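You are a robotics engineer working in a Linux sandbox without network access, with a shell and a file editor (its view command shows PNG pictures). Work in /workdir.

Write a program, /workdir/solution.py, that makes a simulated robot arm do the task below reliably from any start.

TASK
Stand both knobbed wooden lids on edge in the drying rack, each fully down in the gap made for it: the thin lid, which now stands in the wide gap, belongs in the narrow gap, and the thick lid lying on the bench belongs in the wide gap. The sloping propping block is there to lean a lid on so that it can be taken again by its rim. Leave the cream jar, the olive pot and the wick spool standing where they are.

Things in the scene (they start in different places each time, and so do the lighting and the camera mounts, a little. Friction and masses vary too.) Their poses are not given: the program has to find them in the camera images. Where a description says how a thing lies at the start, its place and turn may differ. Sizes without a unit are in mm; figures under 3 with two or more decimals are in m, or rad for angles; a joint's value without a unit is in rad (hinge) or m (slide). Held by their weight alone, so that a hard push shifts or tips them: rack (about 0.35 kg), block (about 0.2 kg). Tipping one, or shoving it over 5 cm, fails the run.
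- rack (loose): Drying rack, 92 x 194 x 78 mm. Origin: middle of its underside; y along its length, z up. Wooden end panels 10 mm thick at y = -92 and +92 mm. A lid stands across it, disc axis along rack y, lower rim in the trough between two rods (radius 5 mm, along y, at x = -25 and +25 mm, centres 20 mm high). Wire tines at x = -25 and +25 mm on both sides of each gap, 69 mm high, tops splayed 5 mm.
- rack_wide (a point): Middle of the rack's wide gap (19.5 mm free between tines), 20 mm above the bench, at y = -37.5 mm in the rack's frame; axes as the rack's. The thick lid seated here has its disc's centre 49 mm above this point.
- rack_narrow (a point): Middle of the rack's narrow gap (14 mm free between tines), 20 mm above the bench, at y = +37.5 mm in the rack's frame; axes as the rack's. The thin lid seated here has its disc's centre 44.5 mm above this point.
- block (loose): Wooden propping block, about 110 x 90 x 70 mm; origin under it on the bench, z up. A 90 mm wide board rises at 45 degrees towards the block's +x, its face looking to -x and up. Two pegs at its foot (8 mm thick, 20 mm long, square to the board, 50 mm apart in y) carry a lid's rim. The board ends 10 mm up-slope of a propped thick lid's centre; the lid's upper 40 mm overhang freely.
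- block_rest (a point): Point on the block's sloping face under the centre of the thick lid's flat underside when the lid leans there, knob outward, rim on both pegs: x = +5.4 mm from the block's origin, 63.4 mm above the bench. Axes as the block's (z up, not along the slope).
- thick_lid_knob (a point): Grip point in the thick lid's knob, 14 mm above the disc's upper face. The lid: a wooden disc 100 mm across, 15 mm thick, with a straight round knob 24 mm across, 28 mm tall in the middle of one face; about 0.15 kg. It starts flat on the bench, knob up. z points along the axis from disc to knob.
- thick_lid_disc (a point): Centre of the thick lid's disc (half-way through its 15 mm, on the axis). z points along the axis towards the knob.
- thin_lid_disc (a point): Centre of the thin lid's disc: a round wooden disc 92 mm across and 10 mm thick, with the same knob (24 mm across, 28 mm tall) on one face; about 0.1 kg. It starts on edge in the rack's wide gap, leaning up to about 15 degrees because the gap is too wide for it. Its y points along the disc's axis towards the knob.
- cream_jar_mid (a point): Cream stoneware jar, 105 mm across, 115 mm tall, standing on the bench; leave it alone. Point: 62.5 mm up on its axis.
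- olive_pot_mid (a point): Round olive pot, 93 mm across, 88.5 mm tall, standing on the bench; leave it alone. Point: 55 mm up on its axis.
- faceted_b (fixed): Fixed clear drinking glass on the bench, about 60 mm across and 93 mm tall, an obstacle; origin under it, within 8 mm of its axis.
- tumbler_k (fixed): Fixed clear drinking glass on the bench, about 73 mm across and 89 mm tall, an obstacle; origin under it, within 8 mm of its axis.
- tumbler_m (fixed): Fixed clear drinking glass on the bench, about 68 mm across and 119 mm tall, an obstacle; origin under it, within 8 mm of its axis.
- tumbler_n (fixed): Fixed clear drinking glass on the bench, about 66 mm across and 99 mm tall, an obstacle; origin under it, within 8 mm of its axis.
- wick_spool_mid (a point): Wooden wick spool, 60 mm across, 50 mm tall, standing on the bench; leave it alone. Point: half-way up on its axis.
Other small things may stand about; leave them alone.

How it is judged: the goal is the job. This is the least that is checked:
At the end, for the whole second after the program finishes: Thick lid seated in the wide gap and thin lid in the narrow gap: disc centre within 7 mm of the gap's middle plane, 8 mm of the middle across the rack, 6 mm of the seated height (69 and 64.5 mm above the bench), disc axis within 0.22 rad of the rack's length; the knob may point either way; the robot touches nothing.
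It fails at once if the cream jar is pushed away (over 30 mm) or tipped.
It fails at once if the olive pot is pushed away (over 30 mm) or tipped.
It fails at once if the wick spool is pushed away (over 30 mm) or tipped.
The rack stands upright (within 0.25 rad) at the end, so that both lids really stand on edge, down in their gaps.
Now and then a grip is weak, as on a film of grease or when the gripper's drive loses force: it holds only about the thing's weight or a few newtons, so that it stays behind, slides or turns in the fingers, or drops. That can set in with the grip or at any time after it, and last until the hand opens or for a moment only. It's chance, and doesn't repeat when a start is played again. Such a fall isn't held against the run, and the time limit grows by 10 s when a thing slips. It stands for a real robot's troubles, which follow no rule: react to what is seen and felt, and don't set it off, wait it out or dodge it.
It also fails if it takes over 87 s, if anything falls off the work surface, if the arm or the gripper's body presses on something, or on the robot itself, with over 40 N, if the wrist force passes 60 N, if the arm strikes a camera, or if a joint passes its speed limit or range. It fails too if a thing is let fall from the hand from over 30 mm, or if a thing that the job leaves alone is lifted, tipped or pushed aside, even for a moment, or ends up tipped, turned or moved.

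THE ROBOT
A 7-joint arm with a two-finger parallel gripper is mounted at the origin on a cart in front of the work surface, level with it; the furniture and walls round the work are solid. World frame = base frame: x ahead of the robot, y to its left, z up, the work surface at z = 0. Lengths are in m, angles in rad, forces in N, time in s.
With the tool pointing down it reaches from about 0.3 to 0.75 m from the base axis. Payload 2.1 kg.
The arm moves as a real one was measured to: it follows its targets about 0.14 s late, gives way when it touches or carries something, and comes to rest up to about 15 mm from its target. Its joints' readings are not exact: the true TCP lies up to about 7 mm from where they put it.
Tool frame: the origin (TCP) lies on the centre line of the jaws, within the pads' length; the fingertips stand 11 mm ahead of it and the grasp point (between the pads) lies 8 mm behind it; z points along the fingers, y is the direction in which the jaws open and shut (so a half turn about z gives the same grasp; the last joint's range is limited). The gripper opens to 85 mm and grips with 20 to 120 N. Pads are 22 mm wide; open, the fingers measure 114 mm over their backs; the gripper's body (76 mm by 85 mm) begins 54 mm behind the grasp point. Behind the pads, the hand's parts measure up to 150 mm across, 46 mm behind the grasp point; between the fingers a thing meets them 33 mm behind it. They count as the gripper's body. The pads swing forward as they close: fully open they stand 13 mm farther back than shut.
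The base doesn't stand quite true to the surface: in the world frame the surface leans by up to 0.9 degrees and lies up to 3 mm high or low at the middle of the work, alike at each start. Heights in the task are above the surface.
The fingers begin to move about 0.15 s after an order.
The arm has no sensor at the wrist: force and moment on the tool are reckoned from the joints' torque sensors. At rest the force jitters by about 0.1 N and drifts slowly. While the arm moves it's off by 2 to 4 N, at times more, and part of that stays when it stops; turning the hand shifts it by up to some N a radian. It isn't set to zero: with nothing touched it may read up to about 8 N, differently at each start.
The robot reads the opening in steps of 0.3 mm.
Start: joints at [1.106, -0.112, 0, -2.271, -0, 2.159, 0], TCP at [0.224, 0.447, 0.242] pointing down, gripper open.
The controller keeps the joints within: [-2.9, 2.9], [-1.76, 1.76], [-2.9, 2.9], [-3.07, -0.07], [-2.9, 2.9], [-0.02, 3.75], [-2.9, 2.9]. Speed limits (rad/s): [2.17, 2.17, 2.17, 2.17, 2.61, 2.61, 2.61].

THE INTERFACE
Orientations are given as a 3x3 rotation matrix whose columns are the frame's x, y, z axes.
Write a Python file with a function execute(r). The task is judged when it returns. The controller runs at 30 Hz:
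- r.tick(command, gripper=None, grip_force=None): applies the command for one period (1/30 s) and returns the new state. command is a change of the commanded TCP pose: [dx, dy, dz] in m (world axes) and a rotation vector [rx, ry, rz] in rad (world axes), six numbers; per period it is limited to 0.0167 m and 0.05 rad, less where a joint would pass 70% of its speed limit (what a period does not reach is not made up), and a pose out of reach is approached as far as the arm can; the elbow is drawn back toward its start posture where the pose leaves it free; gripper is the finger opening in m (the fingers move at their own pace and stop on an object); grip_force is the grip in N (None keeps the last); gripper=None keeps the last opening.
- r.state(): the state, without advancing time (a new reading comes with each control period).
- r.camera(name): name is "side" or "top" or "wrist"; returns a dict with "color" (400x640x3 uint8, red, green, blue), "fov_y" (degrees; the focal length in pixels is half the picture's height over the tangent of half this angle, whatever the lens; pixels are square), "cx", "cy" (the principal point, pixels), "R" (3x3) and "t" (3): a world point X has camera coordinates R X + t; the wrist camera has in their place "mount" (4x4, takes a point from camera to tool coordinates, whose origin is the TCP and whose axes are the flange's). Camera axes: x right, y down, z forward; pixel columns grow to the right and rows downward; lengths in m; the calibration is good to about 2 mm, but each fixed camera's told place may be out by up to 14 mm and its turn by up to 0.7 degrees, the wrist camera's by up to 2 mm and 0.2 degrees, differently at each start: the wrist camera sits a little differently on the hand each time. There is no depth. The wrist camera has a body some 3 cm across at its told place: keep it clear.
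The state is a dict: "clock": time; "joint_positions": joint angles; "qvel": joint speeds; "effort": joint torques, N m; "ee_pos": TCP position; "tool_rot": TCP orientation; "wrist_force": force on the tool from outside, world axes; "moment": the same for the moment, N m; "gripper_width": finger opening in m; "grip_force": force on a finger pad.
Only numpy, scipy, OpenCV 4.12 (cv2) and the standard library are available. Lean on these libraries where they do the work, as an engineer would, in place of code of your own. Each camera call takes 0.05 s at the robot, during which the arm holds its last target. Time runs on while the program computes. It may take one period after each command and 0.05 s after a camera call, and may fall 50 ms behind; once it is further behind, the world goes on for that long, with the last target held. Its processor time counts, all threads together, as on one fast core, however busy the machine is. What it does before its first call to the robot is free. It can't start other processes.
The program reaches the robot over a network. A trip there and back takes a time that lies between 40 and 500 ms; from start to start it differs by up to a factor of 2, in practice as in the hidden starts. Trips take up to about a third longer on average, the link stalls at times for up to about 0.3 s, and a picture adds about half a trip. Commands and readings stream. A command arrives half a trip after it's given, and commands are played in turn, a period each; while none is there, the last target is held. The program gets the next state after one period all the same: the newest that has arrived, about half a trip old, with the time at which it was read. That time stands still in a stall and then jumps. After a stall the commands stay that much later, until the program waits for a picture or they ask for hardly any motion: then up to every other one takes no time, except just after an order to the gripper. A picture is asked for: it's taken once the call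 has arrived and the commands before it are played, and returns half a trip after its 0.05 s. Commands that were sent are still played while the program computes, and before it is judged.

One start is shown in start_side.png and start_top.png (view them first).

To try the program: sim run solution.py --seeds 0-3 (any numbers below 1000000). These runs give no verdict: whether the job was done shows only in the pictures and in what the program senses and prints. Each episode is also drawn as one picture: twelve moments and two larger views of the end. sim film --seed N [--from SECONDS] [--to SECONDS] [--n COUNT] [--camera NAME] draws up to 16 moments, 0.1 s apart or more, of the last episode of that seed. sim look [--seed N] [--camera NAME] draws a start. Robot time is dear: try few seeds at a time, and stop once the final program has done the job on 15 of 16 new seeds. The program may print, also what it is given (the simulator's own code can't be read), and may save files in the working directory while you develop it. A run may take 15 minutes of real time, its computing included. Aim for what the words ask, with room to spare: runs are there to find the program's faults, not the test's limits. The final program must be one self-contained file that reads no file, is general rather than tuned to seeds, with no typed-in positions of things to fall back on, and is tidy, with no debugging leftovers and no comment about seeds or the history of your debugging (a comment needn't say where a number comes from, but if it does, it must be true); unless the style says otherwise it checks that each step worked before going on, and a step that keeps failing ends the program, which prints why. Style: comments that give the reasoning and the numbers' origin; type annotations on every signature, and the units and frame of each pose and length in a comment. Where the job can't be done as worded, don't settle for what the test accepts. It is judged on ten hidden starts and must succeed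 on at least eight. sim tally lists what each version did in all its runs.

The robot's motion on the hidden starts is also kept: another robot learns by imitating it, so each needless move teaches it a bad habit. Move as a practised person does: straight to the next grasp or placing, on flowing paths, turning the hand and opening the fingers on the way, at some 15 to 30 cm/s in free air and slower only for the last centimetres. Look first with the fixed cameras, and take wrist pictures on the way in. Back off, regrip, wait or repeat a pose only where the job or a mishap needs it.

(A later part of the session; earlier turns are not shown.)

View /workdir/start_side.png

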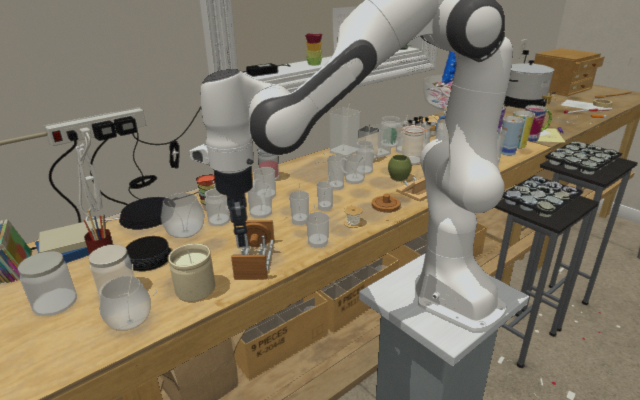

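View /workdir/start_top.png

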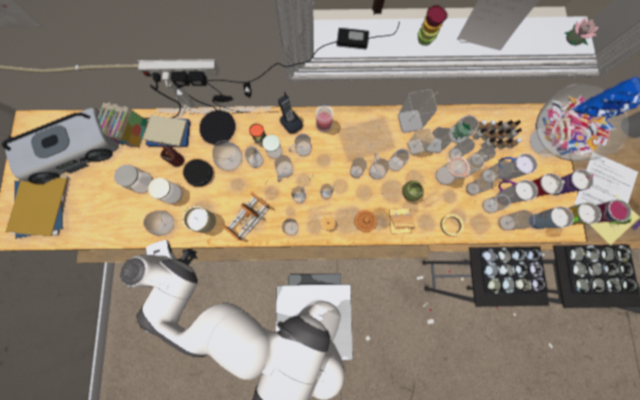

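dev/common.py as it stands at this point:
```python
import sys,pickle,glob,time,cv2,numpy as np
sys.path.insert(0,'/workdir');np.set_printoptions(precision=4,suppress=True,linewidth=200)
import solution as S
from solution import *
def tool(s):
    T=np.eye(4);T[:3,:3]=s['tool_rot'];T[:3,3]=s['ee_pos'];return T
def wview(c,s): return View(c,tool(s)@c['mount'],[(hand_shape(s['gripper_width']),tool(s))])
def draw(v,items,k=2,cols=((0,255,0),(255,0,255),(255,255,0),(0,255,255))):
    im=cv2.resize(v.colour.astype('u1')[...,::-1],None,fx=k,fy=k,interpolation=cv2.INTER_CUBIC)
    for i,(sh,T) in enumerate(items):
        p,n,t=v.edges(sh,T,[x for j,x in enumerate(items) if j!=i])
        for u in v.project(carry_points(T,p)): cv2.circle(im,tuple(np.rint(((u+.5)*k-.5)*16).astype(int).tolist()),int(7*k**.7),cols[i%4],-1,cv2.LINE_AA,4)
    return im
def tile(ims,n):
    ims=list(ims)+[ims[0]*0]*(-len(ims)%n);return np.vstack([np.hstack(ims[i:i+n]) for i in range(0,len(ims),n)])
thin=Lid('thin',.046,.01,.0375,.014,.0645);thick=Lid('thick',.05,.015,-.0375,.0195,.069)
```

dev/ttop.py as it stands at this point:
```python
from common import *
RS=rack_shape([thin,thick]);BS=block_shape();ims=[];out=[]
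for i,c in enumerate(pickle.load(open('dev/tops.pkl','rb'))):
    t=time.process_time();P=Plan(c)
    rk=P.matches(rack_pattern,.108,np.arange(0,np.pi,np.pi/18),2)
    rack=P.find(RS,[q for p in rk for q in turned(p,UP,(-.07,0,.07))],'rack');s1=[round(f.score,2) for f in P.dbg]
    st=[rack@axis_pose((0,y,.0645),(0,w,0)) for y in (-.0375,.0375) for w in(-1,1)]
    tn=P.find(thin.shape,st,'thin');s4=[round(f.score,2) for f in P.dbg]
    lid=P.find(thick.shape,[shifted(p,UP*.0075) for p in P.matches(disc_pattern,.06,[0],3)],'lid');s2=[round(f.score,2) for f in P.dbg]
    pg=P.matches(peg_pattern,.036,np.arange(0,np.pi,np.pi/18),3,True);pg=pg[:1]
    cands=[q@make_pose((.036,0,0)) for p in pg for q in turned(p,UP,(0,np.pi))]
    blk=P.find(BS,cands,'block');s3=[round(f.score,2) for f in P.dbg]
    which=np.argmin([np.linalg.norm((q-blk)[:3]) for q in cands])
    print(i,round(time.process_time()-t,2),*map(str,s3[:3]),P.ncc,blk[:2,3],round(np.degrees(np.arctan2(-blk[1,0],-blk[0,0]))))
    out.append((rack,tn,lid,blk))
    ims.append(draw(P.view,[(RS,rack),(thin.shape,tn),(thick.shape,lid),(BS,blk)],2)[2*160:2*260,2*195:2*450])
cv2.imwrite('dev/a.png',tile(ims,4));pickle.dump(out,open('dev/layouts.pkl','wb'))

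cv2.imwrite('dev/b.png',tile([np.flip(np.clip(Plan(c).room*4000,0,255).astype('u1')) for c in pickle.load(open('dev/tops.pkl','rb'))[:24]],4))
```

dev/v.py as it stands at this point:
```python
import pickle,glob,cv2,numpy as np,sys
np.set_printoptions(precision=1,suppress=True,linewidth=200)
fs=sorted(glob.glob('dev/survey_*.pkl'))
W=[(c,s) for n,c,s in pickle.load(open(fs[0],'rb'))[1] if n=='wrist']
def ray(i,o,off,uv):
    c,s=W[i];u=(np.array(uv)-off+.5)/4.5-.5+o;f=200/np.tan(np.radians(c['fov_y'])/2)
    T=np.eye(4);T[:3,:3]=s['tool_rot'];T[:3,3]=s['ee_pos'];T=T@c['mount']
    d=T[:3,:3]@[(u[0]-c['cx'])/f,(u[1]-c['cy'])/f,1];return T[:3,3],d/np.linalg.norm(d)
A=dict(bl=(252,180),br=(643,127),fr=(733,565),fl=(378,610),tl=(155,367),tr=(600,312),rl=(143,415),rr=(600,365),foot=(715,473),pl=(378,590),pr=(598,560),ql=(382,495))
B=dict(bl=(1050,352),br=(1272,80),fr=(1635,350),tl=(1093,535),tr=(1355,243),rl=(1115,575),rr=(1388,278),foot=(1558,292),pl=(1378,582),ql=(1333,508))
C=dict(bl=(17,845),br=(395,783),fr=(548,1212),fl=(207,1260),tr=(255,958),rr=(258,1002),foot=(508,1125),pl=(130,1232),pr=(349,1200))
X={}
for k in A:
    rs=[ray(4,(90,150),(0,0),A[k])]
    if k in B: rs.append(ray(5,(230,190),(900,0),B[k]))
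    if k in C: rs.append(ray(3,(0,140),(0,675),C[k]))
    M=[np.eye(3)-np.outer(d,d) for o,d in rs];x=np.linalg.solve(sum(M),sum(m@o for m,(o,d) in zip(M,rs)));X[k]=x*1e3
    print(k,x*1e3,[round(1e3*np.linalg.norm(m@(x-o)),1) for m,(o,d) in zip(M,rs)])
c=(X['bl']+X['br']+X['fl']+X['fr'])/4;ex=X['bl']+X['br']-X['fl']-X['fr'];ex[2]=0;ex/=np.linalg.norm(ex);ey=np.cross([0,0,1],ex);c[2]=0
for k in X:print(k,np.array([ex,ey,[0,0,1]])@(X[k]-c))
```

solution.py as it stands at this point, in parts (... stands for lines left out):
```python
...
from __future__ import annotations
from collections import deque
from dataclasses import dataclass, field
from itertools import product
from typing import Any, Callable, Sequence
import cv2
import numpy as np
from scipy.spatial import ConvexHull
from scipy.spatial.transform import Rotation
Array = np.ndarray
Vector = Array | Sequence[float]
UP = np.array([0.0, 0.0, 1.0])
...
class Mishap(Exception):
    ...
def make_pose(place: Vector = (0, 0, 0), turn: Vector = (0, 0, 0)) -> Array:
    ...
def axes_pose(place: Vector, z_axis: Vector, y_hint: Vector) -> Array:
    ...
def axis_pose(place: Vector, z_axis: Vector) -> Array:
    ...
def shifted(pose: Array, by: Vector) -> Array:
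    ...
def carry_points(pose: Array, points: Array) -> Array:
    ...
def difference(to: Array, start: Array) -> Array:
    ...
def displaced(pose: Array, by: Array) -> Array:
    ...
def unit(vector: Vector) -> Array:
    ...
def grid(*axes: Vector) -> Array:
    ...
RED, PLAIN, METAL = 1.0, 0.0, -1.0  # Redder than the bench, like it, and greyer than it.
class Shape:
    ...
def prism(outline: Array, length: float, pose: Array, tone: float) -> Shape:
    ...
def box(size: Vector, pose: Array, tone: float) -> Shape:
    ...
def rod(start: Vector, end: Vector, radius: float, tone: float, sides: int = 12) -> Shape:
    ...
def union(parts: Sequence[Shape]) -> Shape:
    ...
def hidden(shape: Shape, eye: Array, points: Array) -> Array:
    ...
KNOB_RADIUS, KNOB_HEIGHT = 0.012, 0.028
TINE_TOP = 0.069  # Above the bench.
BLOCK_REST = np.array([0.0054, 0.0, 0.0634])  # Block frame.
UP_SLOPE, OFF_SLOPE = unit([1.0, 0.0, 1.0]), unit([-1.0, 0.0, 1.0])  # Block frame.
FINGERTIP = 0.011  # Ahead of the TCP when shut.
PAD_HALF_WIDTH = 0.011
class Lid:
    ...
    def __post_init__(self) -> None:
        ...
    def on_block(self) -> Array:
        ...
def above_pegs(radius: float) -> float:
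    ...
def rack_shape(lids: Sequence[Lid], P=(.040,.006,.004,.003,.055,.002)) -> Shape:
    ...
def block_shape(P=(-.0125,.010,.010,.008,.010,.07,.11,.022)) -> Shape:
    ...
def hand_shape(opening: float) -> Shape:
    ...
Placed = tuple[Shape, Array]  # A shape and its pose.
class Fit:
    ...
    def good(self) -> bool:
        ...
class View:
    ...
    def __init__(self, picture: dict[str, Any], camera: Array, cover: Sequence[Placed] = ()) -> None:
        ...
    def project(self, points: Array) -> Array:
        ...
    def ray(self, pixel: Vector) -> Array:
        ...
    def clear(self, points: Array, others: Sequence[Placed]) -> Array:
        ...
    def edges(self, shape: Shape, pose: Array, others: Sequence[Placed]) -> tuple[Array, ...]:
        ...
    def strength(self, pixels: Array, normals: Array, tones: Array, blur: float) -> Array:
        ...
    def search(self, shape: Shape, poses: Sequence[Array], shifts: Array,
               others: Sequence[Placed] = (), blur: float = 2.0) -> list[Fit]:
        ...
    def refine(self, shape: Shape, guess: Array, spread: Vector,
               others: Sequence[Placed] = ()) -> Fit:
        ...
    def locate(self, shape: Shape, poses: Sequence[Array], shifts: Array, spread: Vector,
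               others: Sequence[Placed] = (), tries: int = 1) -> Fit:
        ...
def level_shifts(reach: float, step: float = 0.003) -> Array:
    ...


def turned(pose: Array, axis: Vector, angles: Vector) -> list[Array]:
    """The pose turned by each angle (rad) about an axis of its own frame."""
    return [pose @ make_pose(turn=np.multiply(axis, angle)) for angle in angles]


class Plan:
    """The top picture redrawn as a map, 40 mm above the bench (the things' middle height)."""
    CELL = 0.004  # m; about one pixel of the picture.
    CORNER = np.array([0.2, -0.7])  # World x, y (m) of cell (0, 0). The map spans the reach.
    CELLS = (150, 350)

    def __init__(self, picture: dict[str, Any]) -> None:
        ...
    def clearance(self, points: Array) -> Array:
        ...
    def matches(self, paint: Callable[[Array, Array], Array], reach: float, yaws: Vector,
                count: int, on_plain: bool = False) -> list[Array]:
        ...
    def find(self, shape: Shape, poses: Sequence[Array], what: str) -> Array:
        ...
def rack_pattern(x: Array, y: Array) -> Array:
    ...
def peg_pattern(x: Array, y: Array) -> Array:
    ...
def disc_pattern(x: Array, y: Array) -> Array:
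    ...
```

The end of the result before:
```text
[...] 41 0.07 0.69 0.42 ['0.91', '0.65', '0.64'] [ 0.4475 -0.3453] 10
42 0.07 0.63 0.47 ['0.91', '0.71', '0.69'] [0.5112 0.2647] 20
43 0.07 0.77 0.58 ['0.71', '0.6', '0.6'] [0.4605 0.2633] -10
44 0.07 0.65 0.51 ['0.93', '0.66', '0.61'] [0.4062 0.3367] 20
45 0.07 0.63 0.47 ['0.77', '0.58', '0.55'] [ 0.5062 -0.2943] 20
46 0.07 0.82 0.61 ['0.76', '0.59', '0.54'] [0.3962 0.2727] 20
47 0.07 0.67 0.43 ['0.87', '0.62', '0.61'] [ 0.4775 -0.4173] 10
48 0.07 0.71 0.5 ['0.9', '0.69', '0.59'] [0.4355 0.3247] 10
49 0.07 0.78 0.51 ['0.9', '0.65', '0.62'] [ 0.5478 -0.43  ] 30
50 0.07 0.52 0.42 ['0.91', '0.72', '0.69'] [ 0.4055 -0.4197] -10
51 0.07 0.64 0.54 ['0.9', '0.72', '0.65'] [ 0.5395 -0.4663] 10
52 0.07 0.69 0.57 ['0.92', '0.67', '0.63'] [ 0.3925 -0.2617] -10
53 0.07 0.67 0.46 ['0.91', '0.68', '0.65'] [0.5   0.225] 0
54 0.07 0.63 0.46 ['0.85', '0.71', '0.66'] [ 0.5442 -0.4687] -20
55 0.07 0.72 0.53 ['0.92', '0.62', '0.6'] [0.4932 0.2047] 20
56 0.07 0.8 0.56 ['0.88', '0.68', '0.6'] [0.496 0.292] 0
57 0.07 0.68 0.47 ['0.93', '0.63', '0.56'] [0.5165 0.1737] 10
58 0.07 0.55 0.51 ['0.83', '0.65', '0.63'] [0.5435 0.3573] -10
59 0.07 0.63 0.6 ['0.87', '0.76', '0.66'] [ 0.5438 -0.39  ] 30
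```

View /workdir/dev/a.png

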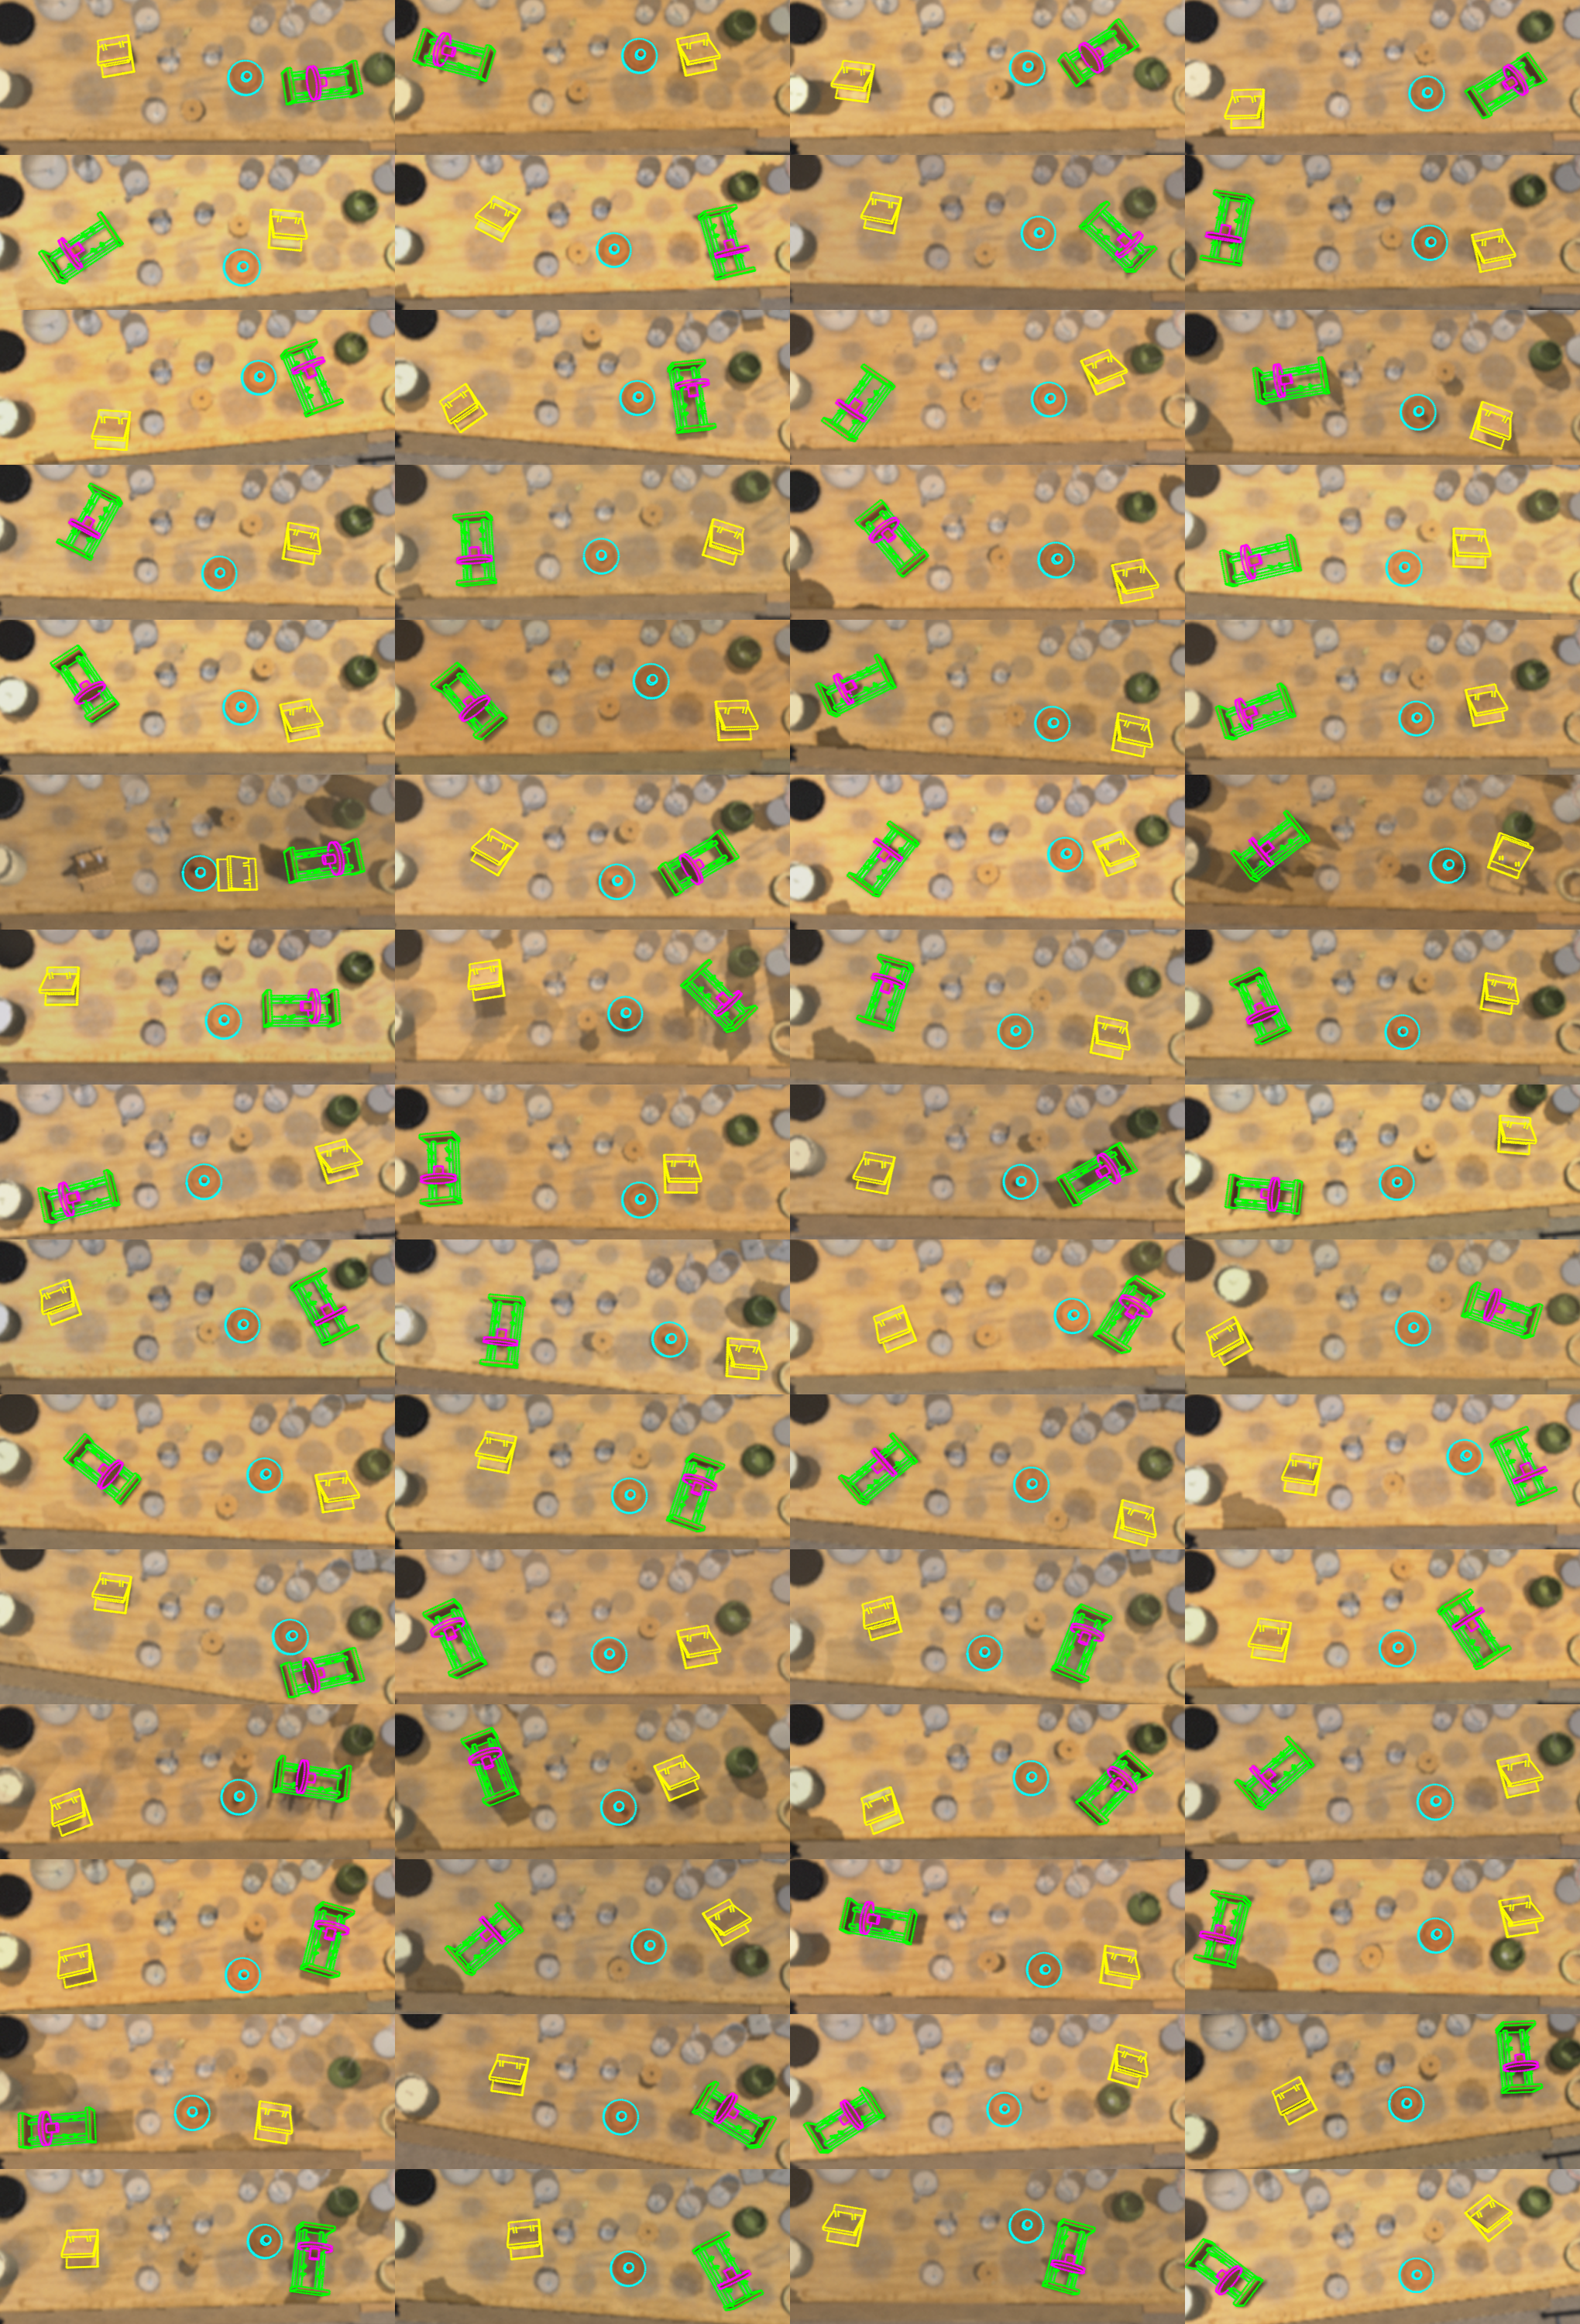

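```bash
cd /workdir; cat > dev/v.py <<'EOF'
from common import *
T=pickle.load(open('dev/tops.pkl','rb'))
ims=[]
for i in (20,24,8,23):
    P=Plan(T[i]);w=np.flip(np.clip(P.warmth*150,0,255).astype('u1'))[40:130,50:310];ims+=[cv2.resize(w,None,fx=3.5,fy=3.5,interpolation=cv2.INTER_CUBIC),cv2.resize(np.flip(P.plain.astype('u1')*255)[40:130,50:310],None,fx=3.5,fy=3.5)]
cv2.imwrite('dev/b.png',tile(ims,2))
EOF
python3 dev/v.py
```

View /workdir/dev/b.png

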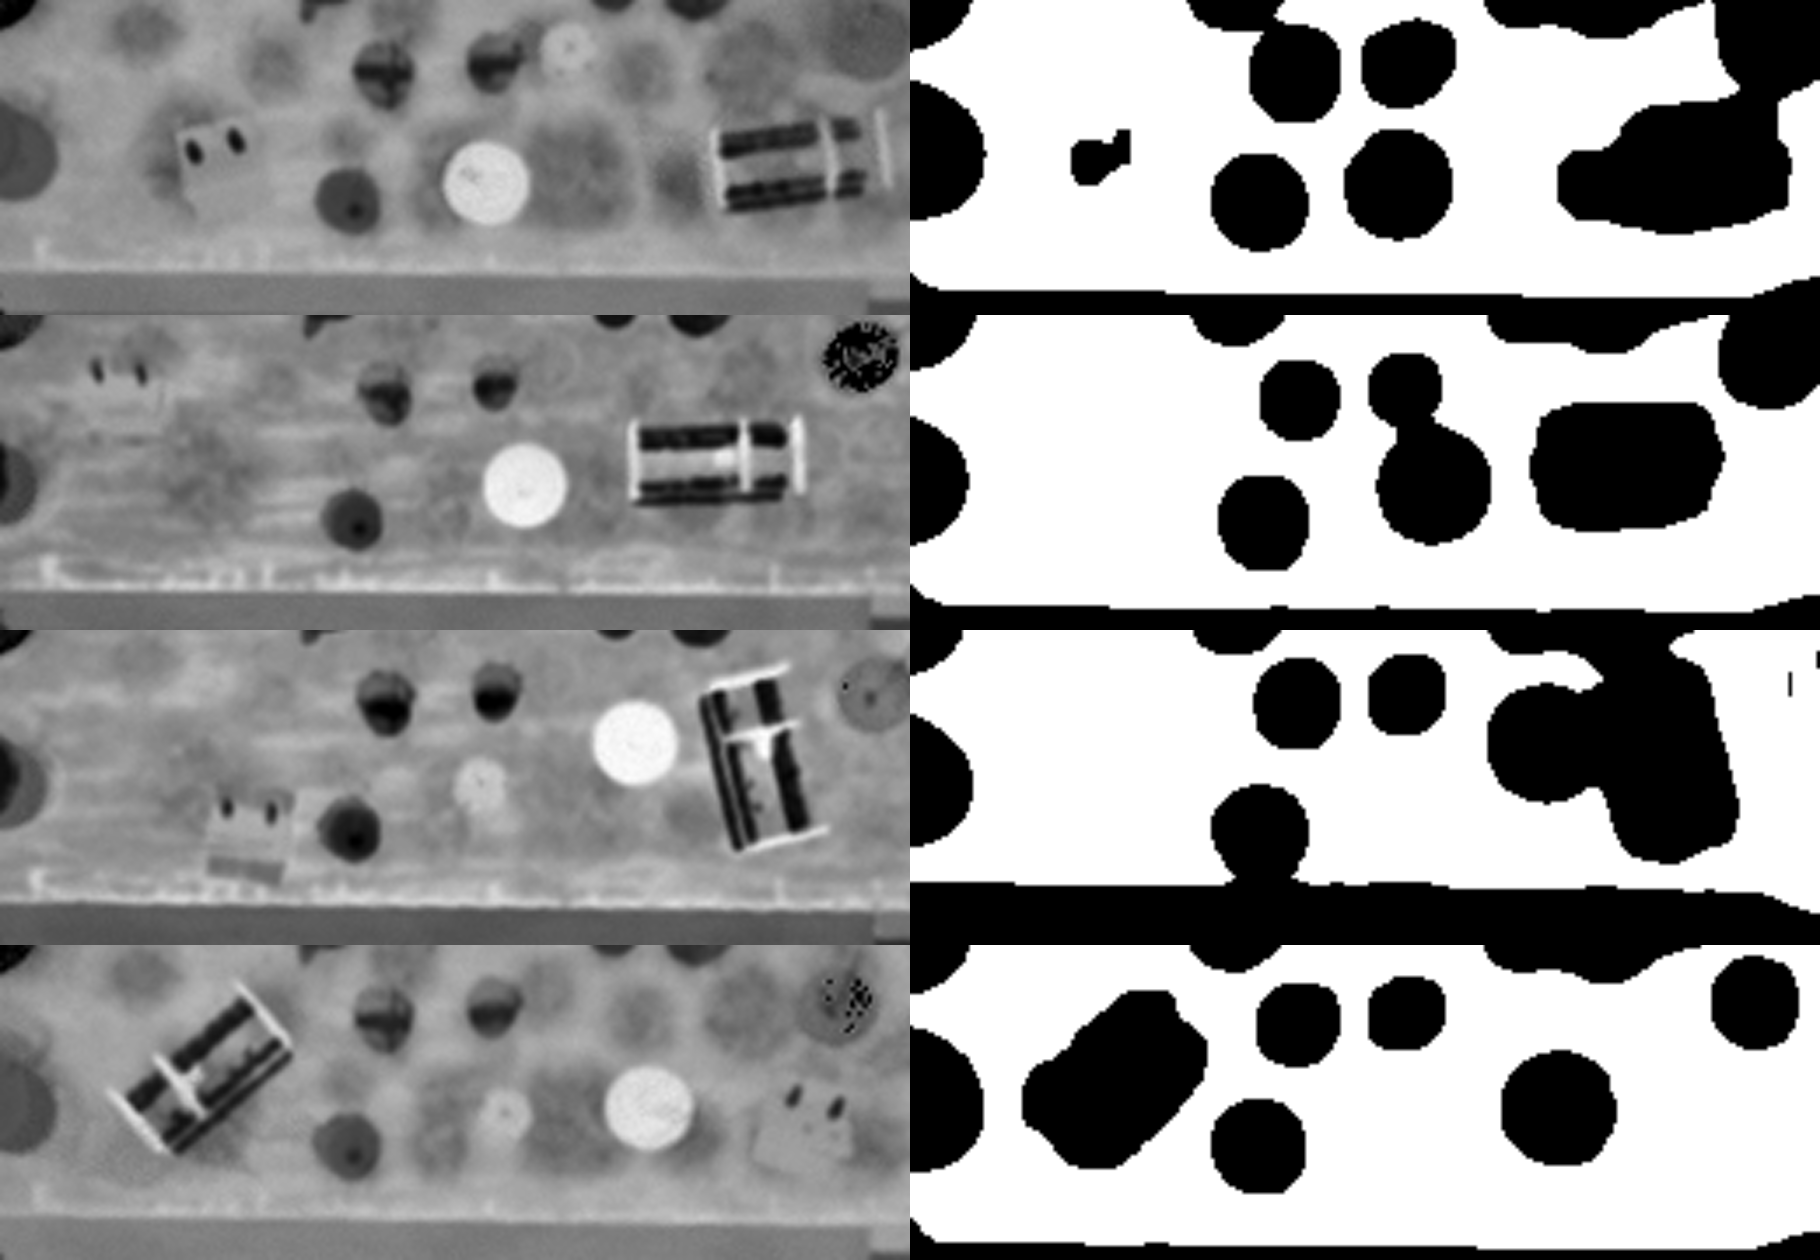

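```bash
cd /workdir; python3 - <<'EOF'
s=open('dev/p3_vision.py').read()
a=s.index("class Plan:")
s=s[:a]+'''class BenchMap:
    """The top picture redrawn as a map, 40 mm above the bench (the things' middle height)."""
    CELL = 0.004  # m; about one pixel of the picture.
    CELLS = (150, 350)

    def __init__(self, picture: dict[str, Any]) -> None:
        to_camera = make_pose(picture["t"])
        to_camera[:3, :3] = picture["R"]
        self.view = View(picture, np.linalg.inv(to_camera))
        self.corner = np.array([0.2, -0.7])  # World x, y (m) of cell 0, 0; the map spans the reach.
        places = grid(*map(np.arange, self.CELLS)) * self.CELL + self.corner
        pixels = self.view.project(np.column_stack([places, np.full(len(places), 0.04)]))
        pixels = pixels.reshape(*self.CELLS, 2).astype(np.float32)
        warmth, redness, colour = (cv2.remap(image, pixels, None, cv2.INTER_CUBIC) for image
                                   in (self.view.warmth, self.view.redness, self.view.colour))
        # Scaled so that grey is 0, the bench 1 and red wood about 1.4, whatever the light.
        self.warmth = warmth / np.median(warmth[warmth > 0.55])
        wood = cv2.morphologyEx(np.uint8(self.warmth > 0.7), cv2.MORPH_OPEN, np.ones((7, 7)))
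        bench = cv2.fillConvexPoly(np.zeros_like(wood), cv2.convexHull(cv2.findNonZero(wood)), 1)
        # Glasses, jars and the rack are greyer than the bench's stains, the pot is dark green,
        # and all are larger than the block's pegs.
        foreign = (self.warmth < 0.6) | ((redness < 0.1) & (colour[..., 0] < 150))
        foreign = cv2.morphologyEx(np.uint8(foreign), cv2.MORPH_OPEN, np.ones((5, 5)))
        self.room = cv2.distanceTransform(1 - (foreign & bench), cv2.DIST_L2, 3) * self.CELL

    def clearance(self, points: Array) -> Array:
        """Level distance (m) from world points (m) to the nearest glass, jar or the like."""
        cells = np.rint((points[..., :2] - self.corner) / self.CELL).astype(int)
        cells = np.clip(cells, 0, np.array(self.CELLS) - 1)
        return self.room[cells[..., 0], cells[..., 1]]

    def match(self, paint: Callable[[Array, Array], Array], reach: float, yaws: Vector) -> Array:
        """The pose on the bench at which the map correlates best with a pattern.

        paint gives the pattern's warmth at x, y (m, the thing's frame), out to reach (m).
        """
        half = round(reach / self.CELL)
        x, y = np.mgrid[-half:half + 1, -half:half + 1] * self.CELL
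        scores = []
        for cos, sin in zip(np.cos(yaws), np.sin(yaws)):
            pattern = np.float32(paint(cos * x + sin * y, cos * y - sin * x))
            scores.append(cv2.matchTemplate(self.warmth, cv2.GaussianBlur(pattern, (0, 0), 1),
                                            cv2.TM_CCOEFF_NORMED))
        turn, *cell = np.unravel_index(np.argmax(scores), np.shape(scores))
        return make_pose((*(np.add(cell, half) * self.CELL + self.corner), 0), UP * yaws[turn])

    def confirm(self, shape: Shape, poses: Sequence[Array], what: str) -> Array:
        """The pose, at or near one of those given, at which the shape's edges show best."""
        found = self.view.search(shape, poses, level_shifts(0.009), blur=0.7)
        if not found or found[0].score < 0.35:
            raise Mishap(f"the top camera does not show the {what}")
        self.dbg=found
        return found[0].pose

    def find_rack(self, shape: Shape) -> Array:
        """The rack's pose but for a half turn: red panels with grey rods between them."""
        def paint(x: Array, y: Array) -> Array:
            rods = (np.abs(y) < 0.087) & (np.abs(np.abs(x) - 0.032) < 0.012)
            panels = (np.abs(x) < 0.046) & (np.abs(np.abs(y) - 0.092) < 0.009)
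            return 1 - 0.7 * rods + 0.6 * panels

        pose = self.match(paint, 0.108, np.arange(18) * np.pi / 18)
        return self.confirm(shape, turned(pose, UP, np.arange(-3, 4) * 0.04), "rack")

    def find_flat_lid(self, lid: Lid) -> Array:
        """The pose of a lid that lies knob up: a red disc."""
        pose = self.match(lambda x, y: 1 + 0.4 * (np.hypot(x, y) < lid.radius), 0.06, [0])
        return self.confirm(lid.shape, [shifted(pose, UP * lid.thickness / 2)], lid.name)

    def find_block(self, shape: Shape) -> Array:
        """The block's pose. It has the bench's colour, but its pegs show as two grey dots."""
        ring = cv2.circle(np.zeros((11, 11), np.uint8), (5, 5), 5, 1)
        around = cv2.erode(self.warmth, ring)
        dips = cv2.GaussianBlur((around - self.warmth) * (around > 0.5), (0, 0), 0.7)
        cells = np.argwhere((dips == cv2.dilate(dips, np.ones((5, 5)))) & (dips > 0.05))
        depths, dots = dips[tuple(cells.T)], cells * self.CELL + self.corner
        paired = np.abs(np.linalg.norm(dots[:, None] - dots, axis=2) - 0.05) < 0.009
        if not paired.any():
            raise Mishap("the top camera does not show the block's pegs")
        scores = paired * np.minimum.outer(depths, depths)
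        first, second = dots[list(np.unravel_index(scores.argmax(), scores.shape))]
        self.ncc=np.sort(scores.ravel())[::-2][:2]
        pegs = axes_pose((*(first + second) / 2, 0), UP, (*(first - second), 0))
        # The pegs' middles lie 36 mm before the origin. The shape alone tells the block's back
        # from its front only weakly, but it is of use only if its slope rises towards the arm.
        if pegs[:3, 0] @ pegs[:3, 3] > 0:
            pegs = pegs @ make_pose(turn=UP * np.pi)
        poses = [pose @ make_pose((0.036, 0, 0)) for pose in turned(pegs, UP, (-0.07, 0, 0.07))]
        return self.confirm(shape, poses, "block")


'''
open('dev/p3_vision.py','w').write(s)
EOF
cat > dev/ttop.py <<'EOF'
from common import *
RS=rack_shape([thin,thick]);BS=block_shape();ims=[];out=[];old=pickle.load(open('dev/layouts.pkl','rb'))
for i,c in enumerate(pickle.load(open('dev/tops.pkl','rb'))):
    t=time.process_time();P=BenchMap(c)
    rack=P.find_rack(RS);s1=P.dbg[0].score
    st=[rack@axis_pose((0,y,.0645),(0,w,0)) for y in (-.0375,.0375) for w in(-1,1)]
    tn=P.confirm(thin.shape,st,'thin');s4=P.dbg[0].score
    if (tn[:3,3]-rack[:3,3])@rack[:3,1]>0: rack=rack@make_pose(turn=UP*np.pi)
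    lid=P.find_flat_lid(thick);s2=P.dbg[0].score
    blk=P.find_block(BS);s3=P.dbg[0].score
    print(i,np.array([time.process_time()-t,s1,s4,s2,s3]).round(2),P.ncc.round(2),np.round([np.linalg.norm((a-b)[:3,3])*1e3 for a,b in zip(old[i],(rack,tn,lid,blk))]),round(tn[:3,2]@rack[:3,1]))
    out.append((rack,tn,lid,blk))
pickle.dump(out,open('dev/layouts.pkl','wb'))
EOF
cat dev/p[1-9]_*.py > solution.py; export OMP_NUM_THREADS=1; python3 dev/ttop.py | paste - -
```

```bash
cd /workdir; cat > dev/tw.py <<'EOF'
from common import *
RS=rack_shape([thin,thick]);BS=block_shape();ims=[];D=[]
SP=[.01,.01,.005,.015,.015,.1]
for f in sorted(glob.glob('dev/survey_*.pkl')):
    pics=pickle.load(open(f,'rb'))[1];P=BenchMap(pics[0][1]);rack=P.find_rack(RS)
    tn=P.confirm(thin.shape,[rack@axis_pose((0,y,.0645),(0,w,0)) for y in (-.0375,.0375) for w in(-1,1)],'')
    if (tn[:3,3]-rack[:3,3])@rack[:3,1]>0: rack=rack@make_pose(turn=UP*np.pi)
    lid=P.find_flat_lid(thick);blk=P.find_block(BS);print('top',rack[:3,3],lid[:3,3],blk[:3,3])
    for n,c,s in pics[3:9]:
        v=wview(c,s);items=[]
        for name,sh,T in (('rack',RS,rack),('lid',thick.shape,lid),('block',BS,blk)):
            if len(v.edges(sh,T,[])[0])<50: continue
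            t=time.process_time();F=v.locate(sh,turned(T,UP,(-.08,-.04,0,.04,.08) if name!='lid' else [0]),level_shifts(.033),SP,tries=2)
            print(name,round(time.process_time()-t,3),round(F.score,2),F.count,F.pose[:3,3]*1e3,np.degrees(Rotation.from_matrix(F.pose[:3,:3]).as_euler('xyz')).round(1));items.append((sh,F.pose));D.append((name,c,s,F.pose))
            if name=='rack':
                t=time.process_time();G=v.locate(thin.shape,[F.pose@make_pose((0,-.0375,.044),(a,0,0))@axis_pose((0,0,.0205),(0,w,0)) for a in(-.25,-.12,0,.12,.25) for w in(-1,1)],grid([0],[-.002,0,.002],[0])@F.pose[:3,:3].T,[.003,.003,.003,.1,.1,.01],[(sh,F.pose)],2)
                L=np.linalg.inv(F.pose)@G.pose;print(' thin',round(time.process_time()-t,3),round(G.score,2),G.count,L[:3,3]*1e3,L[:3,2]);items.append((thin.shape,G.pose))
        if len(ims)in(1,5): items+=v.cover;v.cover=[]
        ims.append(draw(v,items,1.6))
pickle.dump(D,open('dev/fits.pkl','wb'))
cv2.imwrite('dev/a.png',tile([ims[i] for i in (1,3,5,7,9,10)],2))
EOF
OMP_NUM_THREADS=1 python3 dev/tw.py
```

View /workdir/dev/a.png

```text
Traceback (most recent call last):
  File "/workdir/dev/ttop.py", line 5, in <module>
    rack=P.find_rack(RS);s1=P.dbg[0].score
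  File "/workdir/solution.py", line 463, in find_rack
    return self.confirm(shape, turned(pose, UP, np.arange(-3, 4) * 0.04), "rack")
           ~~~~~~~~~~~~^^^^^^^^^^^^^^^^^^^^^^^^^^^^^^^^^^^^^^^^^^^^^^^^^^^^^^^^^^
  File "/workdir/solution.py", line 451, in confirm
    raise Mishap(f"the top camera does not show the {what}")
solution.Mishap: the top camera does not show the rack
```

```text
top [0.528 0.357 0.   ] [ 0.52   -0.167   0.0075] [ 0.5115 -0.3339  0.    ]
rack 0.056 0.91 248 [541.8872 344.1394  -0.3938] [ -1.3   1.  162.2]
 thin 0.004 0.0 0 [  0.     -32.4282  63.8627] [-0.     -0.9689  0.2474]
rack 0.077 0.7 582 [540.9559 344.2066  -0.9394] [ -1.3   1.1 161.8]
 thin 0.016 0.79 117 [ -0.914  -32.7581  62.6726] [ 0.0107  0.9497 -0.3129]
lid 0.015 0.77 133 [ 542.3483 -189.491     6.9194] [-0.1 -0.5  0.1]
block 0.04 0.68 242 [ 526.9092 -356.309     0.3499] [   1.2    0.7 -172.1]
lid 0.015 0.74 119 [ 543.5941 -188.4561    7.1816] [-0.1 -0.4  0.1]
block 0.04 0.67 248 [ 528.6918 -354.7629   -0.5897] [   0.7    1.1 -172. ]
lid 0.016 0.78 130 [ 541.9344 -188.617     8.0061] [ 0.  -0.4  0. ]
block 0.036 0.63 184 [ 527.2743 -354.7923   -0.9343] [   0.3    0.4 -171. ]
lid 0.015 0.78 130 [ 541.9178 -188.4669    7.8632] [ 0.1 -0.4 -0.1]
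block 0.03 0.65 149 [ 527.7089 -355.1454   -1.6162] [   0.5    0.5 -171.2]
Traceback (most recent call last):
  File "/workdir/dev/tw.py", line 5, in <module>
    pics=pickle.load(open(f,'rb'))[1];P=BenchMap(pics[0][1]);rack=P.find_rack(RS)
                                                                  ~~~~~~~~~~~^^^^
  File "/workdir/solution.py", line 463, in find_rack
    return self.confirm(shape, turned(pose, UP, np.arange(-3, 4) * 0.04), "rack")
           ~~~~~~~~~~~~^^^^^^^^^^^^^^^^^^^^^^^^^^^^^^^^^^^^^^^^^^^^^^^^^^^^^^^^^^
  File "/workdir/solution.py", line 451, in confirm
    raise Mishap(f"the top camera does not show the {what}")
solution.Mishap: the top camera does not show the rack
```

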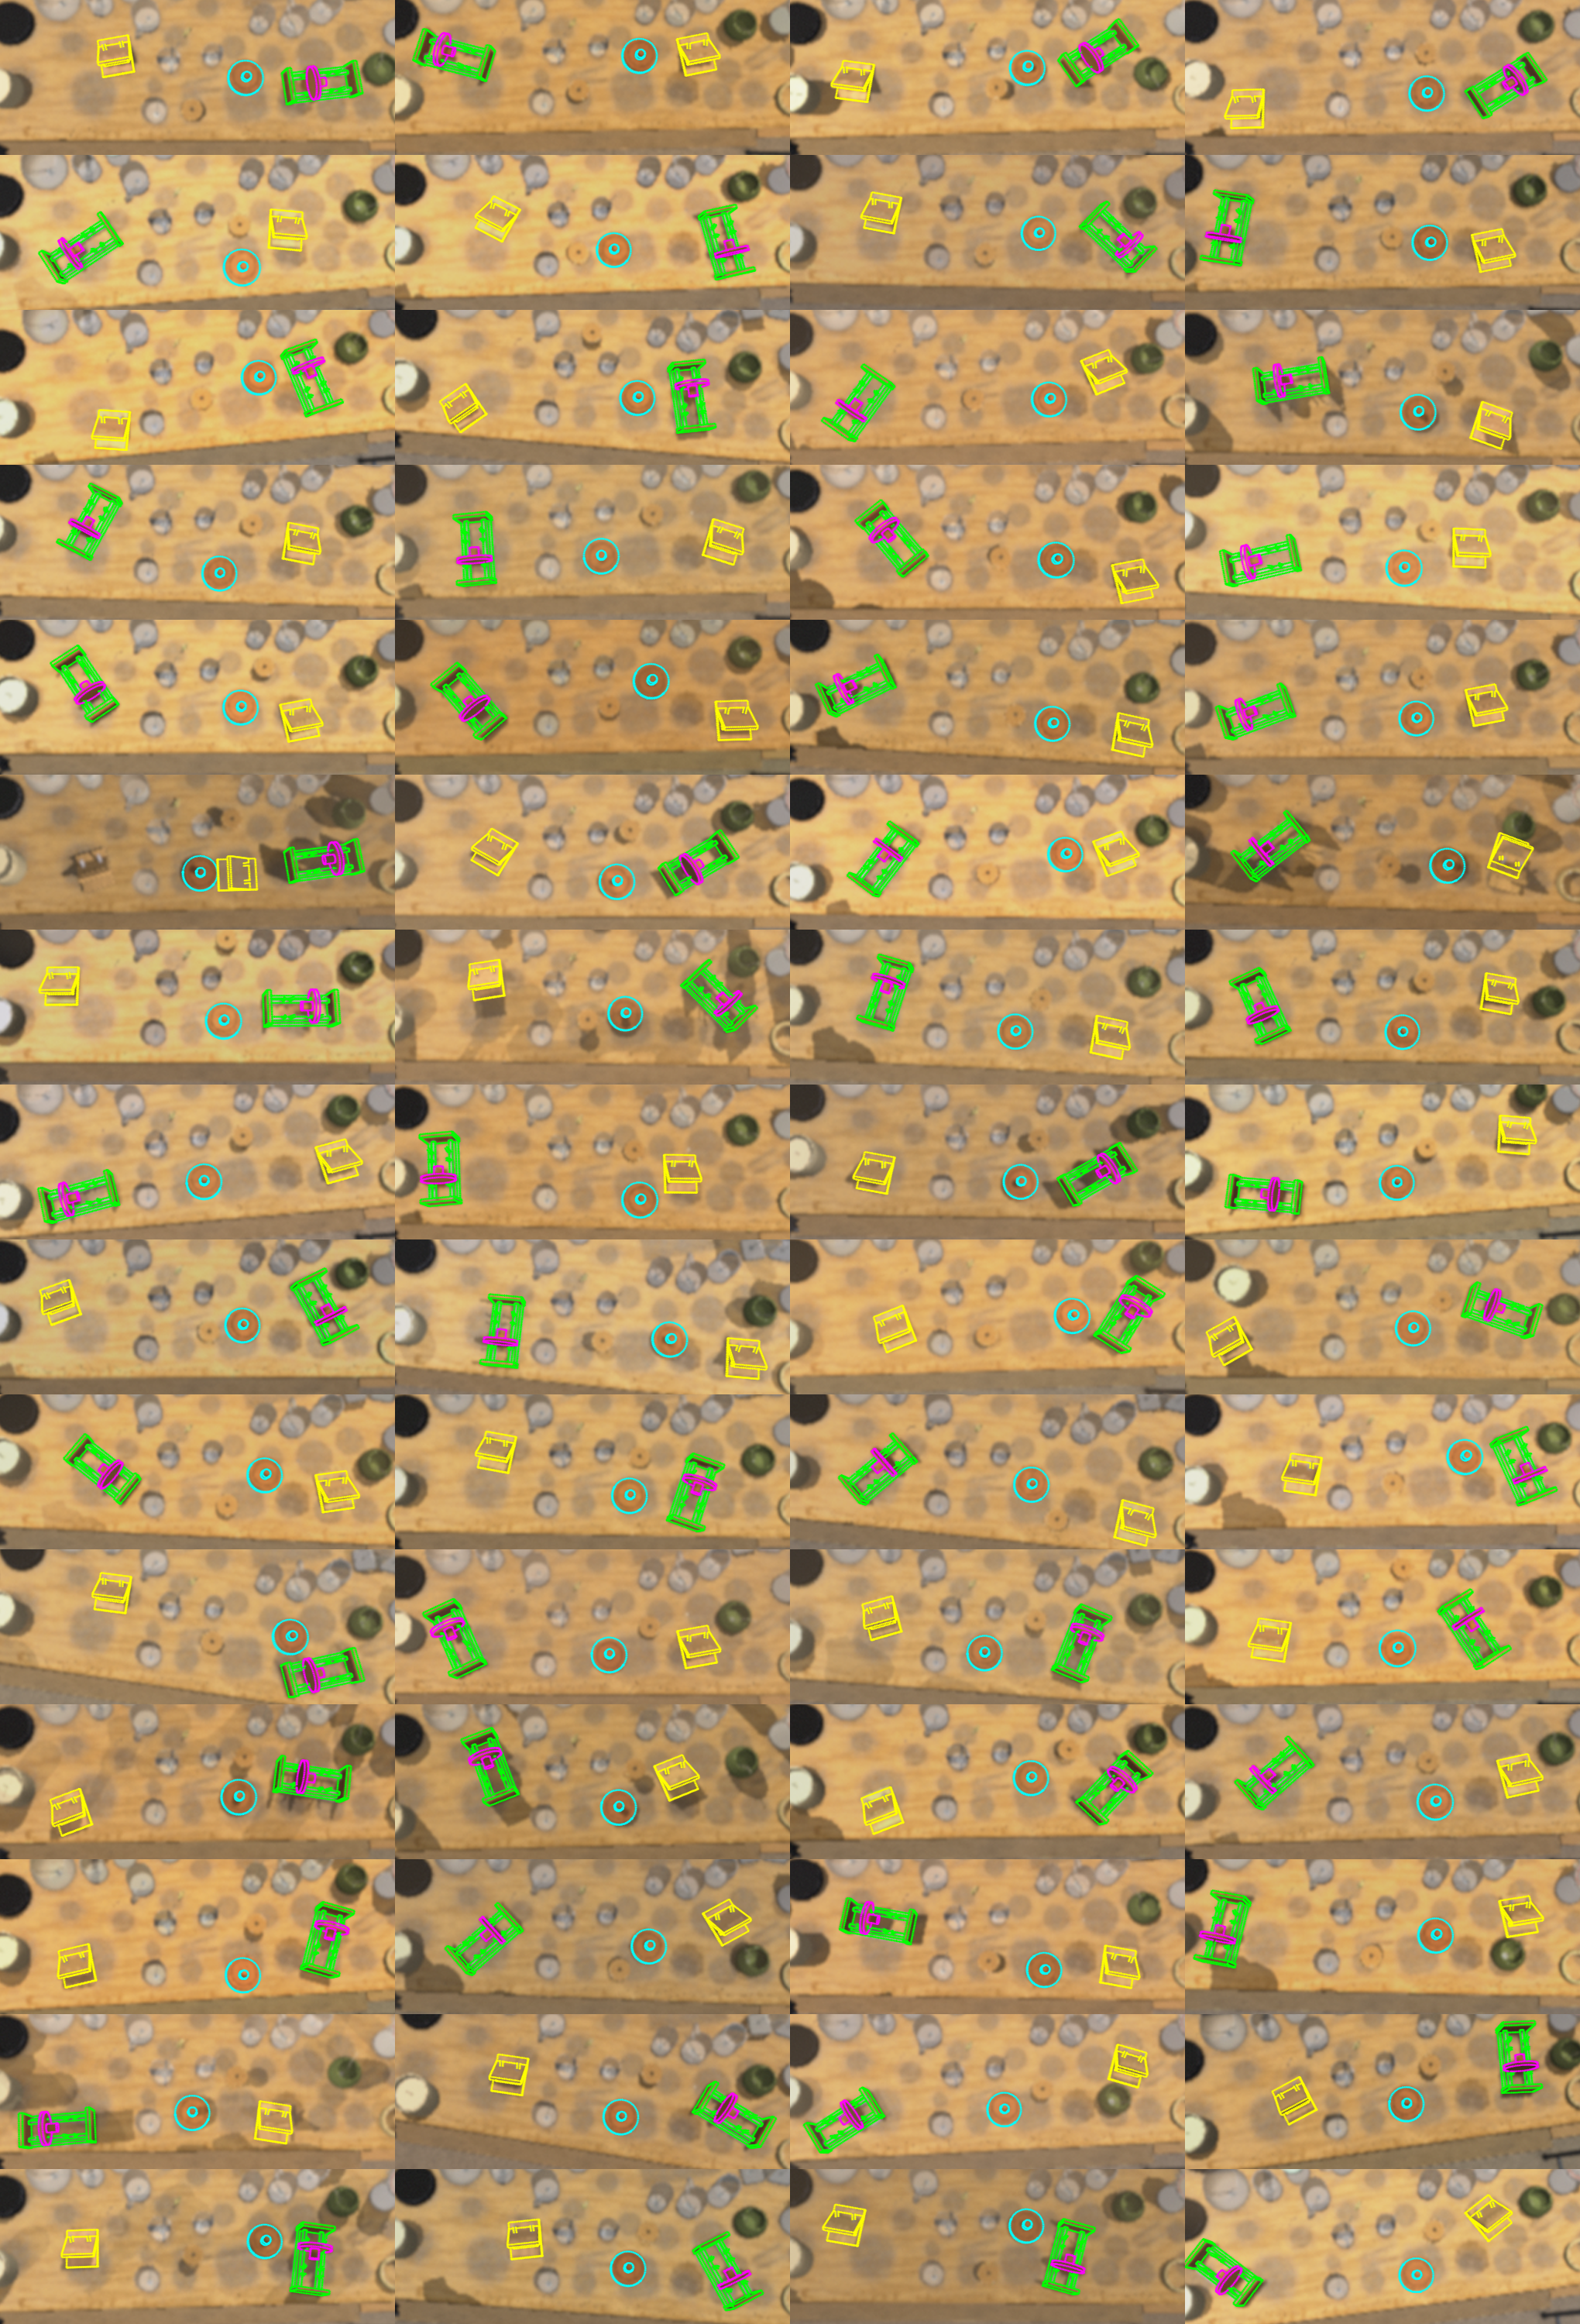

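```bash
cd /workdir; cat > dev/v.py <<'EOF'
from common import *
T=pickle.load(open('dev/tops.pkl','rb'));old=pickle.load(open('dev/layouts.pkl','rb'))
def paint(x,y):
    rods = (np.abs(y) < 0.087) & (np.abs(np.abs(x) - 0.032) < 0.012)
    panels = (np.abs(x) < 0.046) & (np.abs(np.abs(y) - 0.092) < 0.009)
    return 1 - 0.7 * rods + 0.6 * panels
for k,(pt,half,yaws) in ((0,(paint,27,np.arange(18)*np.pi/18)),(2,(lambda x,y:1+.4*(np.hypot(x,y)<.05),15,[0]))):
  for mode in (0,1,2):
    o=[]
    for c,L in zip(T,old):
        P=BenchMap(c);x,y=np.mgrid[-half:half+1,-half:half+1]*.004
        W=P.warmth if mode<2 else (np.clip(P.warmth,.3,1.5) if k==0 else np.clip(P.warmth,1.05,1.5))
        sc=np.max([cv2.matchTemplate(W,cv2.GaussianBlur(np.float32(pt(co*x+si*y,co*y-si*x)),(0,0),1),cv2.TM_CCOEFF if mode else cv2.TM_CCOEFF_NORMED) for co,si in zip(np.cos(yaws),np.sin(yaws))],0)
        X=(np.dstack(np.mgrid[:sc.shape[0],:sc.shape[1]])+half)*.004+P.corner;d=np.linalg.norm(X-L[k][:2,3],axis=2)
        o.append(sc[d>.02].max()/sc[d<.012].max())
    print(k,mode,np.sort(o)[::-1][[0,1,2,5,30]])
EOF
OMP_NUM_THREADS=1 python3 dev/v.py
```

```text
0 0 [1.0366 0.8987 0.8802 0.8706 0.7379]
0 1 [1.0076 0.9899 0.9439 0.8682 0.7458]
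0 2 [0.8203 0.8191 0.8009 0.7913 0.7089]
2 0 [0.8625 0.8516 0.833  0.8166 0.7515]
2 1 [1.1963 1.08   1.0793 0.9471 0.8165]
2 2 [0.8369 0.8204 0.8152 0.797  0.6634]
```

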